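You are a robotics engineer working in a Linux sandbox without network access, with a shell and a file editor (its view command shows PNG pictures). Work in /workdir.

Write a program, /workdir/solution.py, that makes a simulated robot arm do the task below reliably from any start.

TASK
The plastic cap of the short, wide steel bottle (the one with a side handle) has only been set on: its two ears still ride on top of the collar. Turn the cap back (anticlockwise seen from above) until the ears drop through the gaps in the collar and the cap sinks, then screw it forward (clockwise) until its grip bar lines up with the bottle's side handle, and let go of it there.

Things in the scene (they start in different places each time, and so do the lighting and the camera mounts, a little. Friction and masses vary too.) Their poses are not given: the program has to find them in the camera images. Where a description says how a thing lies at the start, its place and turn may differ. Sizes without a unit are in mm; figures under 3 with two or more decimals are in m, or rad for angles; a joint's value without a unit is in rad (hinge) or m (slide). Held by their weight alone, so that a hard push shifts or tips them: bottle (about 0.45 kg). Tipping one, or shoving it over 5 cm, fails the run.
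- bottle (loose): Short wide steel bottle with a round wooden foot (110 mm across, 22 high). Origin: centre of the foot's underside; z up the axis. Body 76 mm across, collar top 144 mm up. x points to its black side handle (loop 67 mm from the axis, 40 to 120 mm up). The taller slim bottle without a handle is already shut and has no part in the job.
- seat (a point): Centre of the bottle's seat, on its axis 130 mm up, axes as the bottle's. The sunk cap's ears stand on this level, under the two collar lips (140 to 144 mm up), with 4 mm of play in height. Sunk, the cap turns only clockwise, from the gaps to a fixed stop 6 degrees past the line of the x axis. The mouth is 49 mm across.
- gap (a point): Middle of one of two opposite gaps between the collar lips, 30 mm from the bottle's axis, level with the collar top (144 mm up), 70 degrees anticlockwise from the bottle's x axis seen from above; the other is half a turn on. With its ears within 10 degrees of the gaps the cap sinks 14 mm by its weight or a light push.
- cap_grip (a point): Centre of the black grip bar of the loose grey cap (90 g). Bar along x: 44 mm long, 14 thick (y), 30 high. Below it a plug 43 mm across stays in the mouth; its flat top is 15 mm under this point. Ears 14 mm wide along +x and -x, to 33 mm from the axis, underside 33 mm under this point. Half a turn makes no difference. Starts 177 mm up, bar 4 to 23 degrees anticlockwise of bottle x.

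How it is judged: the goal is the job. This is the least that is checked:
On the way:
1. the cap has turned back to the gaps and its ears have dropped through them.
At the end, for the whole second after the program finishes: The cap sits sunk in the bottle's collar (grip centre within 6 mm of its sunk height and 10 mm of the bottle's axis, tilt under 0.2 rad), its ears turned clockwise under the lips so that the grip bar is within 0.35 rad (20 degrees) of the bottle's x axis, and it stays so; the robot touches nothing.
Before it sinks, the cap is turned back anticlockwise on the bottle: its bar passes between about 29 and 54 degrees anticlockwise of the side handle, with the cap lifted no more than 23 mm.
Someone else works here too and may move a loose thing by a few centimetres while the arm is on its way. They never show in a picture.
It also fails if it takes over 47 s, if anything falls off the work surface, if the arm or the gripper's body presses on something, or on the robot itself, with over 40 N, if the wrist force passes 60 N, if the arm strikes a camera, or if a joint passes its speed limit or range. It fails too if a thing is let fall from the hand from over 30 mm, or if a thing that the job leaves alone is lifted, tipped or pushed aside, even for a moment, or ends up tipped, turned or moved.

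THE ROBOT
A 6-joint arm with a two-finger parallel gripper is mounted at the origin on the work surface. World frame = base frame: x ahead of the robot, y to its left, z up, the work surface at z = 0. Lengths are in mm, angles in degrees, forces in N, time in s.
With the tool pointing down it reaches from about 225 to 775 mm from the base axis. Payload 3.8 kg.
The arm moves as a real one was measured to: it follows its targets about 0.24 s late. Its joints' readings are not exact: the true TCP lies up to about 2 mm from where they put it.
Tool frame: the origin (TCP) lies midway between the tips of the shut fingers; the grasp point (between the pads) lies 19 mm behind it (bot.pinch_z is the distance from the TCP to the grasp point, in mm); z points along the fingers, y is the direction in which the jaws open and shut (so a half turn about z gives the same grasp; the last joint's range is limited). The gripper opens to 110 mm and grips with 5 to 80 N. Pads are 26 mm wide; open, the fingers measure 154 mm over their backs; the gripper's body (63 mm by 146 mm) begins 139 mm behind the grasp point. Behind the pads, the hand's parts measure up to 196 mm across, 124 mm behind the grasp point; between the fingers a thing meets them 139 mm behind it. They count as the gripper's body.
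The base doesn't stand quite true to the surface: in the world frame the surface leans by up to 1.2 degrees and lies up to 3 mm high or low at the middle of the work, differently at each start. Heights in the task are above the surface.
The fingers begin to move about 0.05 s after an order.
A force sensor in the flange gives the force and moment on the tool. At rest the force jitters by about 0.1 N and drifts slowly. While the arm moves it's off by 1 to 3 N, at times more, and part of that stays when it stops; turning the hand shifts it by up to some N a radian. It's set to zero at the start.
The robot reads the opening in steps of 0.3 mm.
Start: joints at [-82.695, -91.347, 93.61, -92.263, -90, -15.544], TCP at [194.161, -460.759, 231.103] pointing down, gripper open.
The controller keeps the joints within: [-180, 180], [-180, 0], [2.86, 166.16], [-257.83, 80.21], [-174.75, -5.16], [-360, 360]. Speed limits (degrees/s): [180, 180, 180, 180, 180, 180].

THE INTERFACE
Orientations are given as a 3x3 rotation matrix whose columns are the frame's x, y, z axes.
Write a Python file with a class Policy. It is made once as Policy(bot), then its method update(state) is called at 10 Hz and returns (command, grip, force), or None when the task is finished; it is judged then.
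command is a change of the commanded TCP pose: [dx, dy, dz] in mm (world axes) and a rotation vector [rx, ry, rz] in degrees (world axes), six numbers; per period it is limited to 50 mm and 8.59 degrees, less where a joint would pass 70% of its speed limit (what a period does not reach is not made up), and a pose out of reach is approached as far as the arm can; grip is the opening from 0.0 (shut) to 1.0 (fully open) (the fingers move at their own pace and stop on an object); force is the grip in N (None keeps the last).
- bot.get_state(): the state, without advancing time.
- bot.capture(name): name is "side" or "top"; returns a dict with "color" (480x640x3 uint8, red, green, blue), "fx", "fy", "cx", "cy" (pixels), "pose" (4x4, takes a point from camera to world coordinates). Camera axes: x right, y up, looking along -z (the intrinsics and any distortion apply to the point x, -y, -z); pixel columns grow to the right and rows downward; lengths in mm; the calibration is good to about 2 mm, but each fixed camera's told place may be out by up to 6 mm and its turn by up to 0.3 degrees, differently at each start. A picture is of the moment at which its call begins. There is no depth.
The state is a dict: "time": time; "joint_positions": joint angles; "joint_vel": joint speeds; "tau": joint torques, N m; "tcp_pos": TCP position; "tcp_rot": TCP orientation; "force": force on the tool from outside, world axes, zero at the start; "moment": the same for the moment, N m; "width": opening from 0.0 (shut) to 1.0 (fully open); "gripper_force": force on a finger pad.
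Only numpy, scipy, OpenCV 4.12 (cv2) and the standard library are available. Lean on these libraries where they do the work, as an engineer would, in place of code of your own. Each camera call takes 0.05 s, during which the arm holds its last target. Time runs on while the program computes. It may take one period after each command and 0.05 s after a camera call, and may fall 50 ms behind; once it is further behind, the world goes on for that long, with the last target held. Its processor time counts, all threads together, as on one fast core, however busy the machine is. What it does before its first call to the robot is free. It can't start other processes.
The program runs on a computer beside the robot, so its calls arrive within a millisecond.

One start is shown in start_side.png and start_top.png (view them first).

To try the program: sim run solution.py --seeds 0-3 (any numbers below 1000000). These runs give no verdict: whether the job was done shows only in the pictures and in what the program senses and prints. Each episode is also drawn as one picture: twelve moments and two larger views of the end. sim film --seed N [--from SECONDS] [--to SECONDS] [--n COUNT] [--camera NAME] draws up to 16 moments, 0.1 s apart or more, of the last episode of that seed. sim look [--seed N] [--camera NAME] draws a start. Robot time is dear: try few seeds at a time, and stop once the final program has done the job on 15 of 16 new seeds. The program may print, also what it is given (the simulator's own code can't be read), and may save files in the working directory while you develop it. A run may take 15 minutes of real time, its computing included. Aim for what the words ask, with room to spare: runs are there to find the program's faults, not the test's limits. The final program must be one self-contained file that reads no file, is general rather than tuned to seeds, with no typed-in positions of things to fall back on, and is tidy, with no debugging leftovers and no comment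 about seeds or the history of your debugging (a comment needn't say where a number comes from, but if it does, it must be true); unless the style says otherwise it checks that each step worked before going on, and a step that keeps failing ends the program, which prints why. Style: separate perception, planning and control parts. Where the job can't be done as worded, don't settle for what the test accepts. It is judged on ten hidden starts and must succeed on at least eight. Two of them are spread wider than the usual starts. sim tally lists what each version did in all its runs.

View /workdir/start_side.png

View /workdir/start_top.png

```bash
cd /workdir; ls -la; sim --help; sim run --help; sim look --help; sim film --help; nproc; python3 -V
```

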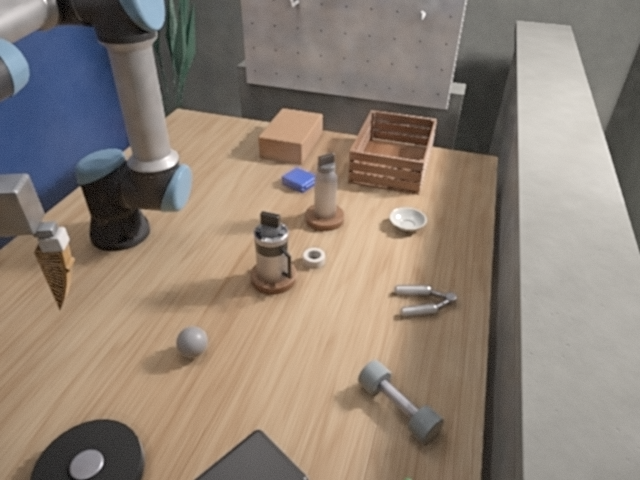

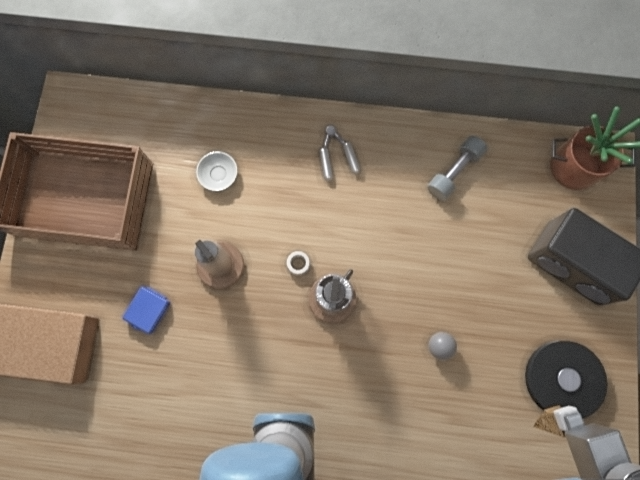

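```text
total 796
drwxr-xr-x  3 agent agent   4096 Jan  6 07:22 .
drwxr-xr-x 23 root  root    4096 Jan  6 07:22 ..
drwxr-xr-x  2 agent agent   4096 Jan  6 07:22 pics
-rw-r--r--  1 agent agent 400125 Jan  1  1970 start_side.png
-rw-r--r--  1 agent agent 399019 Jan  1  1970 start_top.png
usage: sim [-h] {run,look,film,tally} ...

positional arguments:
  {run,look,film,tally}

options:
  -h, --help            show this help message and exit
usage: sim run [-h] [--seeds SEEDS] [--film] program

positional arguments:
  program

options:
  -h, --help     show this help message and exit
  --seeds SEEDS
  --film
usage: sim look [-h] [--seed SEED] [--camera CAMERA]

options:
  -h, --help       show this help message and exit
  --seed SEED
  --camera CAMERA
usage: sim film [-h] [--seed SEED] [--from START] [--to STOP] [--n N]
                [--camera CAMERA]

options:
  -h, --help       show this help message and exit
  --seed SEED
  --from START
  --to STOP
  --n N
  --camera CAMERA
4
Python 3.13.15
```

```bash
cd /workdir; mkdir -p dev; cat > dev/grab.py <<'E'
import numpy as np, pickle, time, os
class Policy:
    def __init__(s,bot):
        s.bot=bot
    def update(s,st):
        d={n:s.bot.capture(n) for n in ('side','top')}
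        d['top2']=s.bot.capture('top')
        d['st']=st
        np.set_printoptions(precision=3,suppress=True)
        for n in ('side','top'): print({k:v for k,v in d[n].items() if k!='color'})
        print(st, s.bot.pinch_z, [a for a in dir(s.bot) if a[0]!='_'])
        pickle.dump(d,open('/workdir/dev/g_%d.pkl'%int(time.time()*1000),'wb'))
        return None
E
time sim run dev/grab.py --seeds 0-1; ls dev pics; time sim look --seed 2; sim tally
```

```text
seed 0: ran (1.45 s)
  peaks (forces smoothed over 0.04 s; joint_speed as a share of its limit): {'wrist_N': 0.02, 'joint_speed': 0.0}
  printed:
    {'fx': 509.96045140575694, 'fy': 509.96045140575694, 'cx': 322.8006837136783, 'cy': 240.37732193997127, 'pose': array([[   0.972,   -0.135,    0.193,  775.138],
           [   0.235,    0.59 ,   -0.772, -905.711],
           [  -0.009,    0.796,    0.605,  824.458],
           [   0.   ,    0.   ,    0.   ,    1.   ]])}
    {'fx': 535.12383853832, 'fy': 535.12383853832, 'cx': 313.42744470842524, 'cy': 238.0519826500468, 'pose': array([[   0.022,    0.978,   -0.207,  312.191],
           [  -1.   ,    0.02 ,   -0.012,  -27.592],
           [  -0.008,    0.207,    0.978, 1257.709],
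           [   0.   ,    0.   ,    0.   ,    1.   ]])}
    {'time': 0.0, 'joint_positions': array([-82.695, -91.346,  93.61 , -92.264, -90.   , -15.545]), 'joint_vel': array([ 0.043, -0.013, -0.08 , -0.043, -0.087,  0.001]), 'tau': array([ -0.194, -22.917, -24.606,  -2.85 ,  -0.005,   0.003]), 'tcp_pos': array([ 194.161, -460.761,  231.101]), 'tcp_rot': array([[-0.388,  0.922, -0.   ],
           [ 0.922,  0.388, -0.   ],
           [-0.   , -0.   , -1.   ]]), 'force': array([0., 0., 0.]), 'moment': array([-0.   , -0.001,  0.001]), 'gripper_force': 0.0, 'width': 0.9990045248868779} 18.9 ['PlanningError', 'capture', 'get_state', 'pinch_z']
seed 1: ran (1.45 s)
  peaks (forces smoothed over 0.04 s; joint_speed as a share of its limit): {'wrist_N': 0.03, 'joint_speed': 0.0}
  printed:
    {'fx': 509.96045140575694, 'fy': 509.96045140575694, 'cx': 322.8006837136783, 'cy': 240.37732193997127, 'pose': array([[   0.963,   -0.143,    0.229,  805.008],
           [   0.269,    0.58 ,   -0.769, -898.137],
           [  -0.023,    0.802,    0.596,  824.408],
           [   0.   ,    0.   ,    0.   ,    1.   ]])}
    {'fx': 535.12383853832, 'fy': 535.12383853832, 'cx': 313.42744470842524, 'cy': 238.0519826500468, 'pose': array([[  -0.118,    0.973,   -0.197,  331.624],
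           [  -0.993,   -0.115,    0.025,    8.441],
           [   0.002,    0.199,    0.98 , 1240.672],
           [   0.   ,    0.   ,    0.   ,    1.   ]])}
    {'time': 0.0, 'joint_positions': array([-82.695, -91.346,  93.61 , -92.264, -90.   , -15.544]), 'joint_vel': array([ 0.002,  0.028, -0.032, -0.048,  0.105,  0.044]), 'tau': array([  0.388, -23.357, -24.566,  -2.822,   0.05 ,   0.007]), 'tcp_pos': array([ 194.161, -460.761,  231.101]), 'tcp_rot': array([[-0.388,  0.922, -0.   ],
           [ 0.922,  0.388, -0.   ],
           [-0.   , -0.   , -1.   ]]), 'force': array([0., 0., 0.]), 'moment': array([0.01 , 0.007, 0.004]), 'gripper_force': 0.0, 'width': 0.9990045248868779} 18.9 ['PlanningError', 'capture', 'get_state', 'pinch_z']
2 run
dev:
g_1799220181289.pkl
g_1799220181293.pkl
grab.py

pics:
picture: /workdir/pics/look_1.png
version 1, dev/grab.py: 2 runs, on seeds 0-1; peak wrist force 0 N, highest fall 0 mm, largest shift of a thing to be left alone 0 mm
The program as it stands hasn't run.

real	0m5.852s
user	0m0.035s
sys	0m0.020s

real	0m3.343s
user	0m0.038s
sys	0m0.017s
```

View /workdir/pics/look_1.png

```bash
cd /workdir; cat > dev/crop.py <<'E'
import cv2,numpy as np
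a=cv2.imread('start_side.png');b=cv2.imread('start_top.png')
z=lambda im,x,y:cv2.resize(im[y-55:y+55,x-50:x+50],None,fx=7,fy=7,interpolation=cv2.INTER_CUBIC)
cv2.imwrite('dev/c.png',np.hstack([z(a,272,252),z(b,334,295)]))
E
python3 dev/crop.py; python3 -c "
import cv2;print(cv2.imread('pics/look_1.png').shape)"
```

View /workdir/dev/c.png

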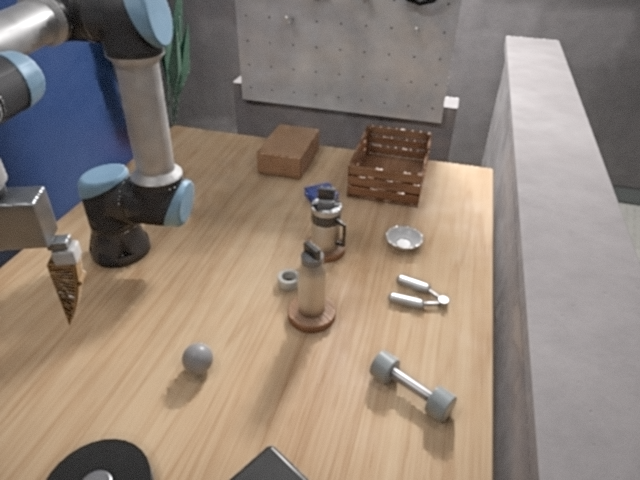

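```text
(480, 640, 3)
```

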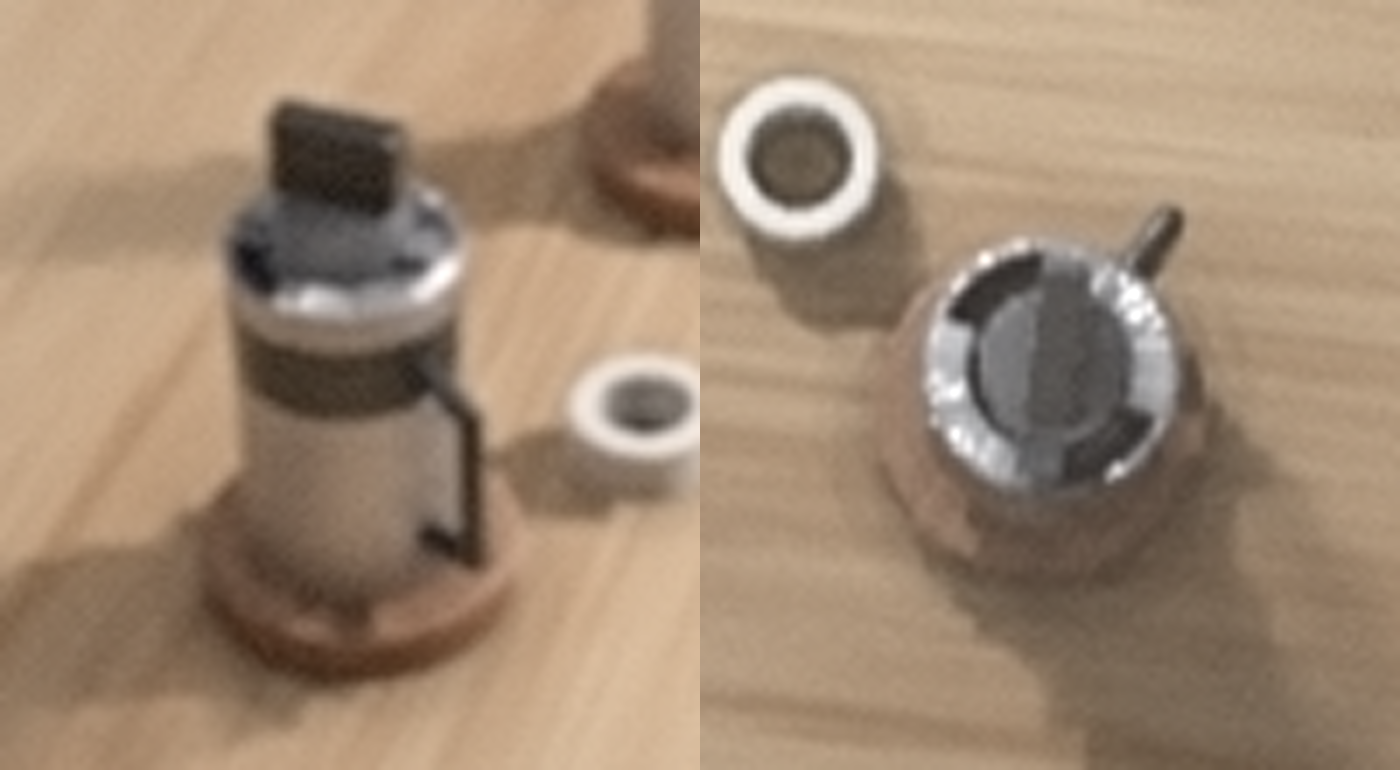

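```bash
cd /workdir; for s in 3 4 5 6 7 8; do for c in side top; do f=$(sim look --seed $s --camera $c | awk '/picture/{print $2}'); cp $f dev/l_${s}_$c.png; done; done
python3 -c "
import cv2,numpy as np
for c in ('side','top'):
    im=[cv2.imread(f'dev/l_{s}_{c}.png') for s in range(3,9)]
    cv2.imwrite(f'dev/m_{c}.png',np.vstack([np.hstack(im[:3]),np.hstack(im[3:])]))
"
```

View /workdir/dev/m_side.png

View /workdir/dev/m_top.png

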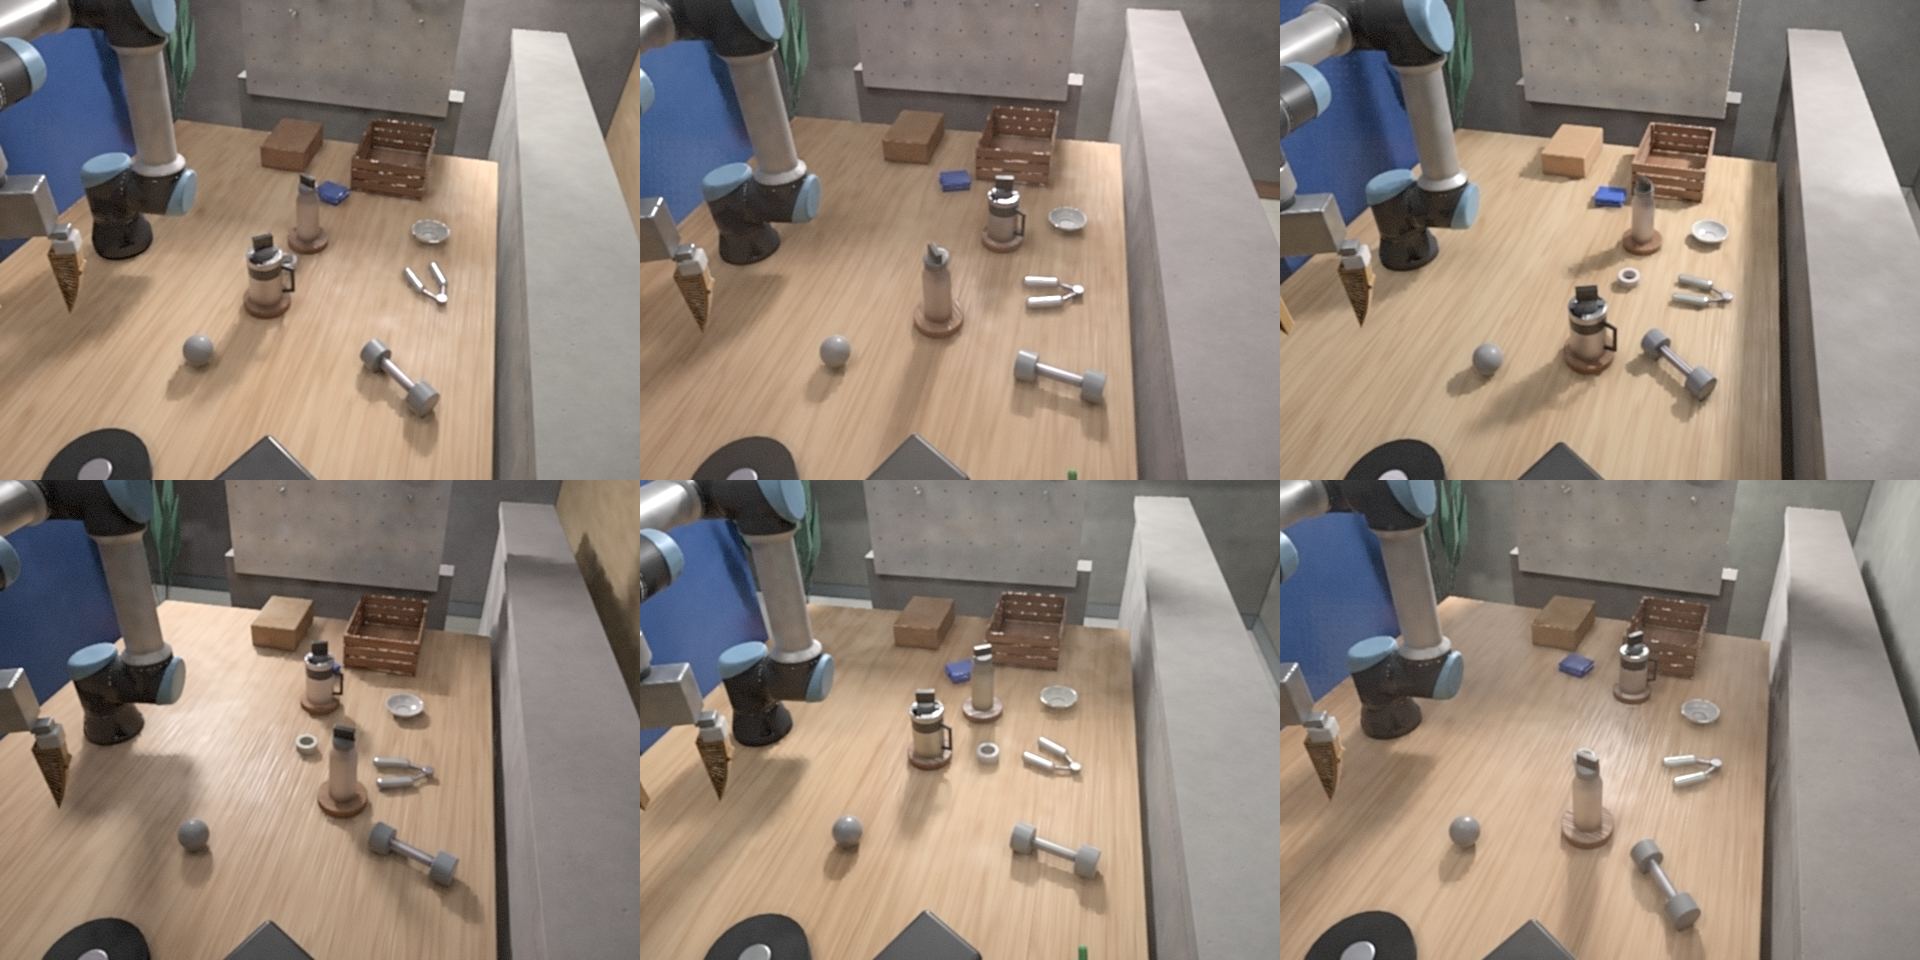

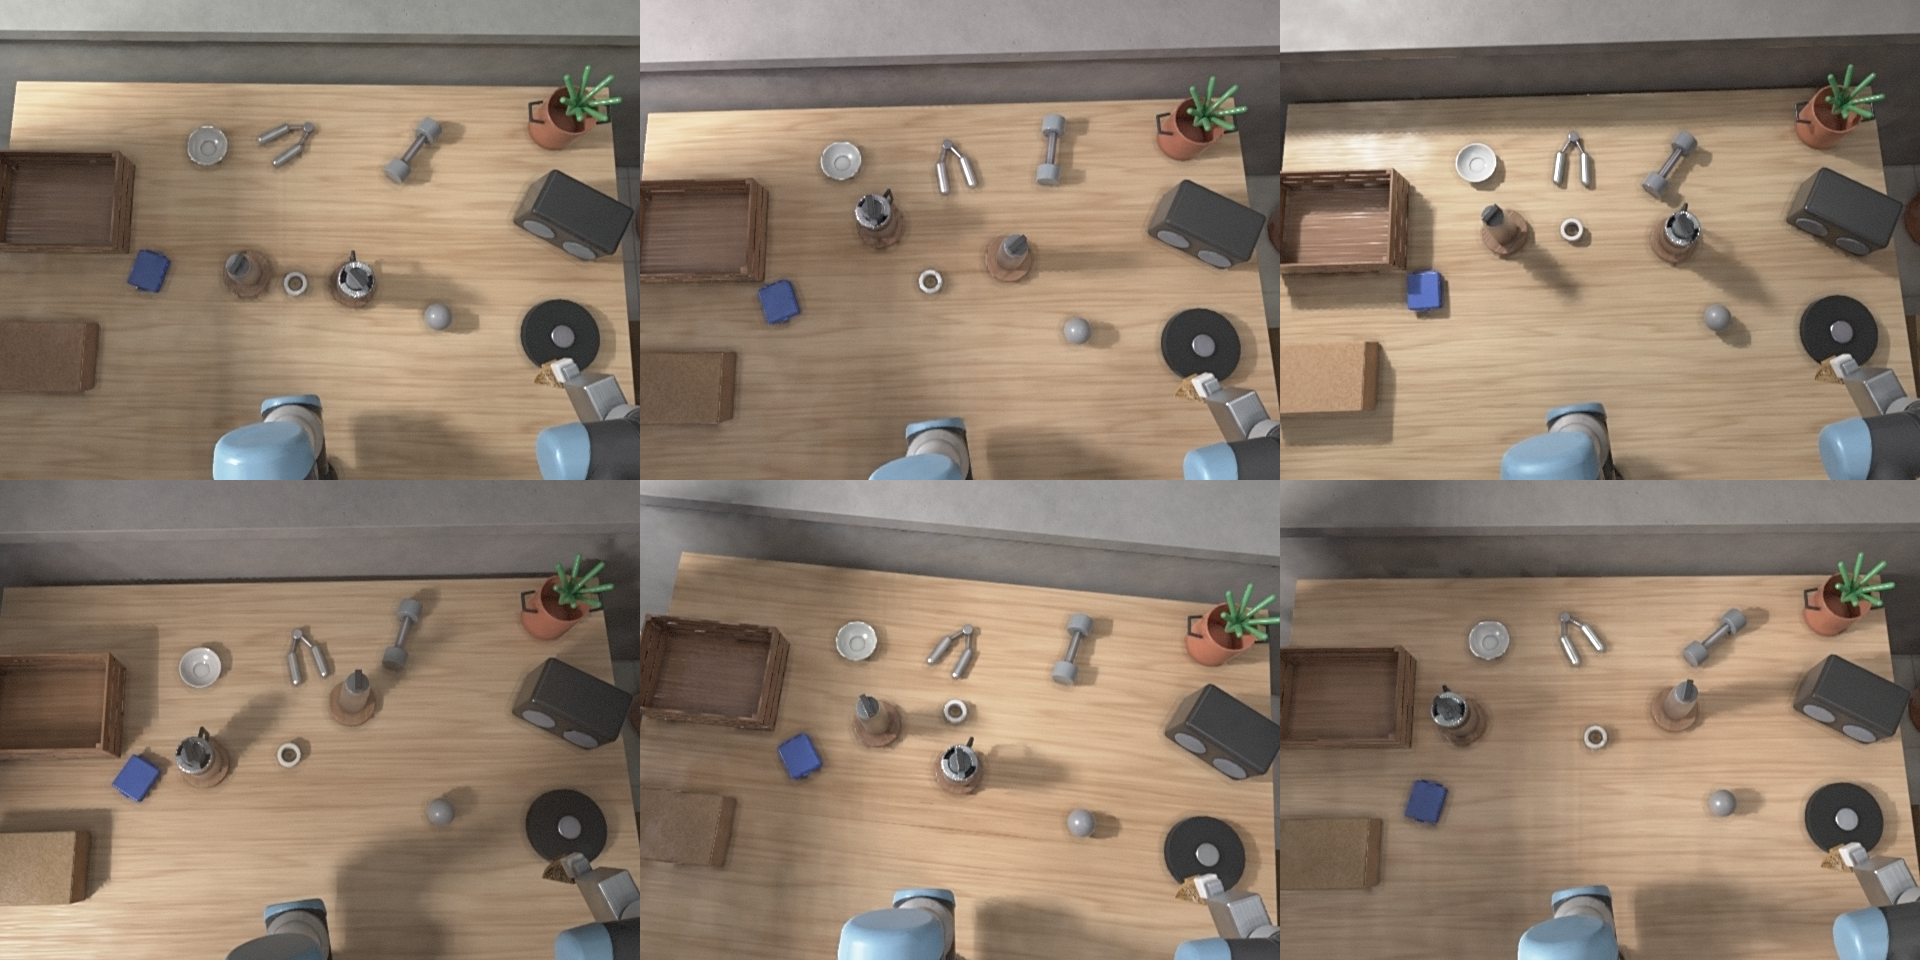

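```bash
cd /workdir; cat > dev/grab.py <<'E'
import numpy as np, pickle, hashlib
class Policy:
    def __init__(s,bot):
        s.bot=bot
    def update(s,st):
        d={n:s.bot.capture(n) for n in ('side','top')}
        k='%d'%(d['side']['pose'][0,3]*1000)
        print(k)
        pickle.dump(d,open('/workdir/dev/g_%s.pkl'%k,'wb'))
        return None
E
sim run dev/grab.py --seeds 2-13 | grep -v -e peaks -e printed | paste - - ; ls dev/*.pkl | wc -l
cat > dev/tops.py <<'E'
import cv2,numpy as np,pickle,glob
fs=sorted(glob.glob('dev/g_*.pkl'))
im=[pickle.load(open(f,'rb'))['top']['color'][100:360,100:480,::-1] for f in fs]
while len(im)%4: im.append(im[0]*0)
cv2.imwrite('dev/c.png',np.vstack([np.hstack(im[i:i+4]) for i in range(0,len(im),4)]))
print(fs)
E
python3 dev/tops.py
```

View /workdir/dev/c.png

```text
seed 2: ran (1.4 s)	    773403
seed 3: ran (1.4 s)	    775926
seed 4: ran (1.4 s)	    777593
seed 5: ran (1.4 s)	    781586
seed 6: ran (1.4 s)	    788016
seed 7: ran (1.4 s)	    759799
seed 8: ran (1.4 s)	    805417
seed 9: ran (1.4 s)	    778259
seed 10: ran (1.4 s)	    796710
seed 11: ran (1.4 s)	    785087
seed 12: ran (1.4 s)	    781491
seed 13: ran (1.4 s)	    807841
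12 run	
14
['dev/g_1799220181289.pkl', 'dev/g_1799220181293.pkl', 'dev/g_759799.pkl', 'dev/g_773403.pkl', 'dev/g_775926.pkl', 'dev/g_777593.pkl', 'dev/g_778259.pkl', 'dev/g_781491.pkl', 'dev/g_781586.pkl', 'dev/g_785087.pkl', 'dev/g_788016.pkl', 'dev/g_796710.pkl', 'dev/g_805417.pkl', 'dev/g_807841.pkl']
```

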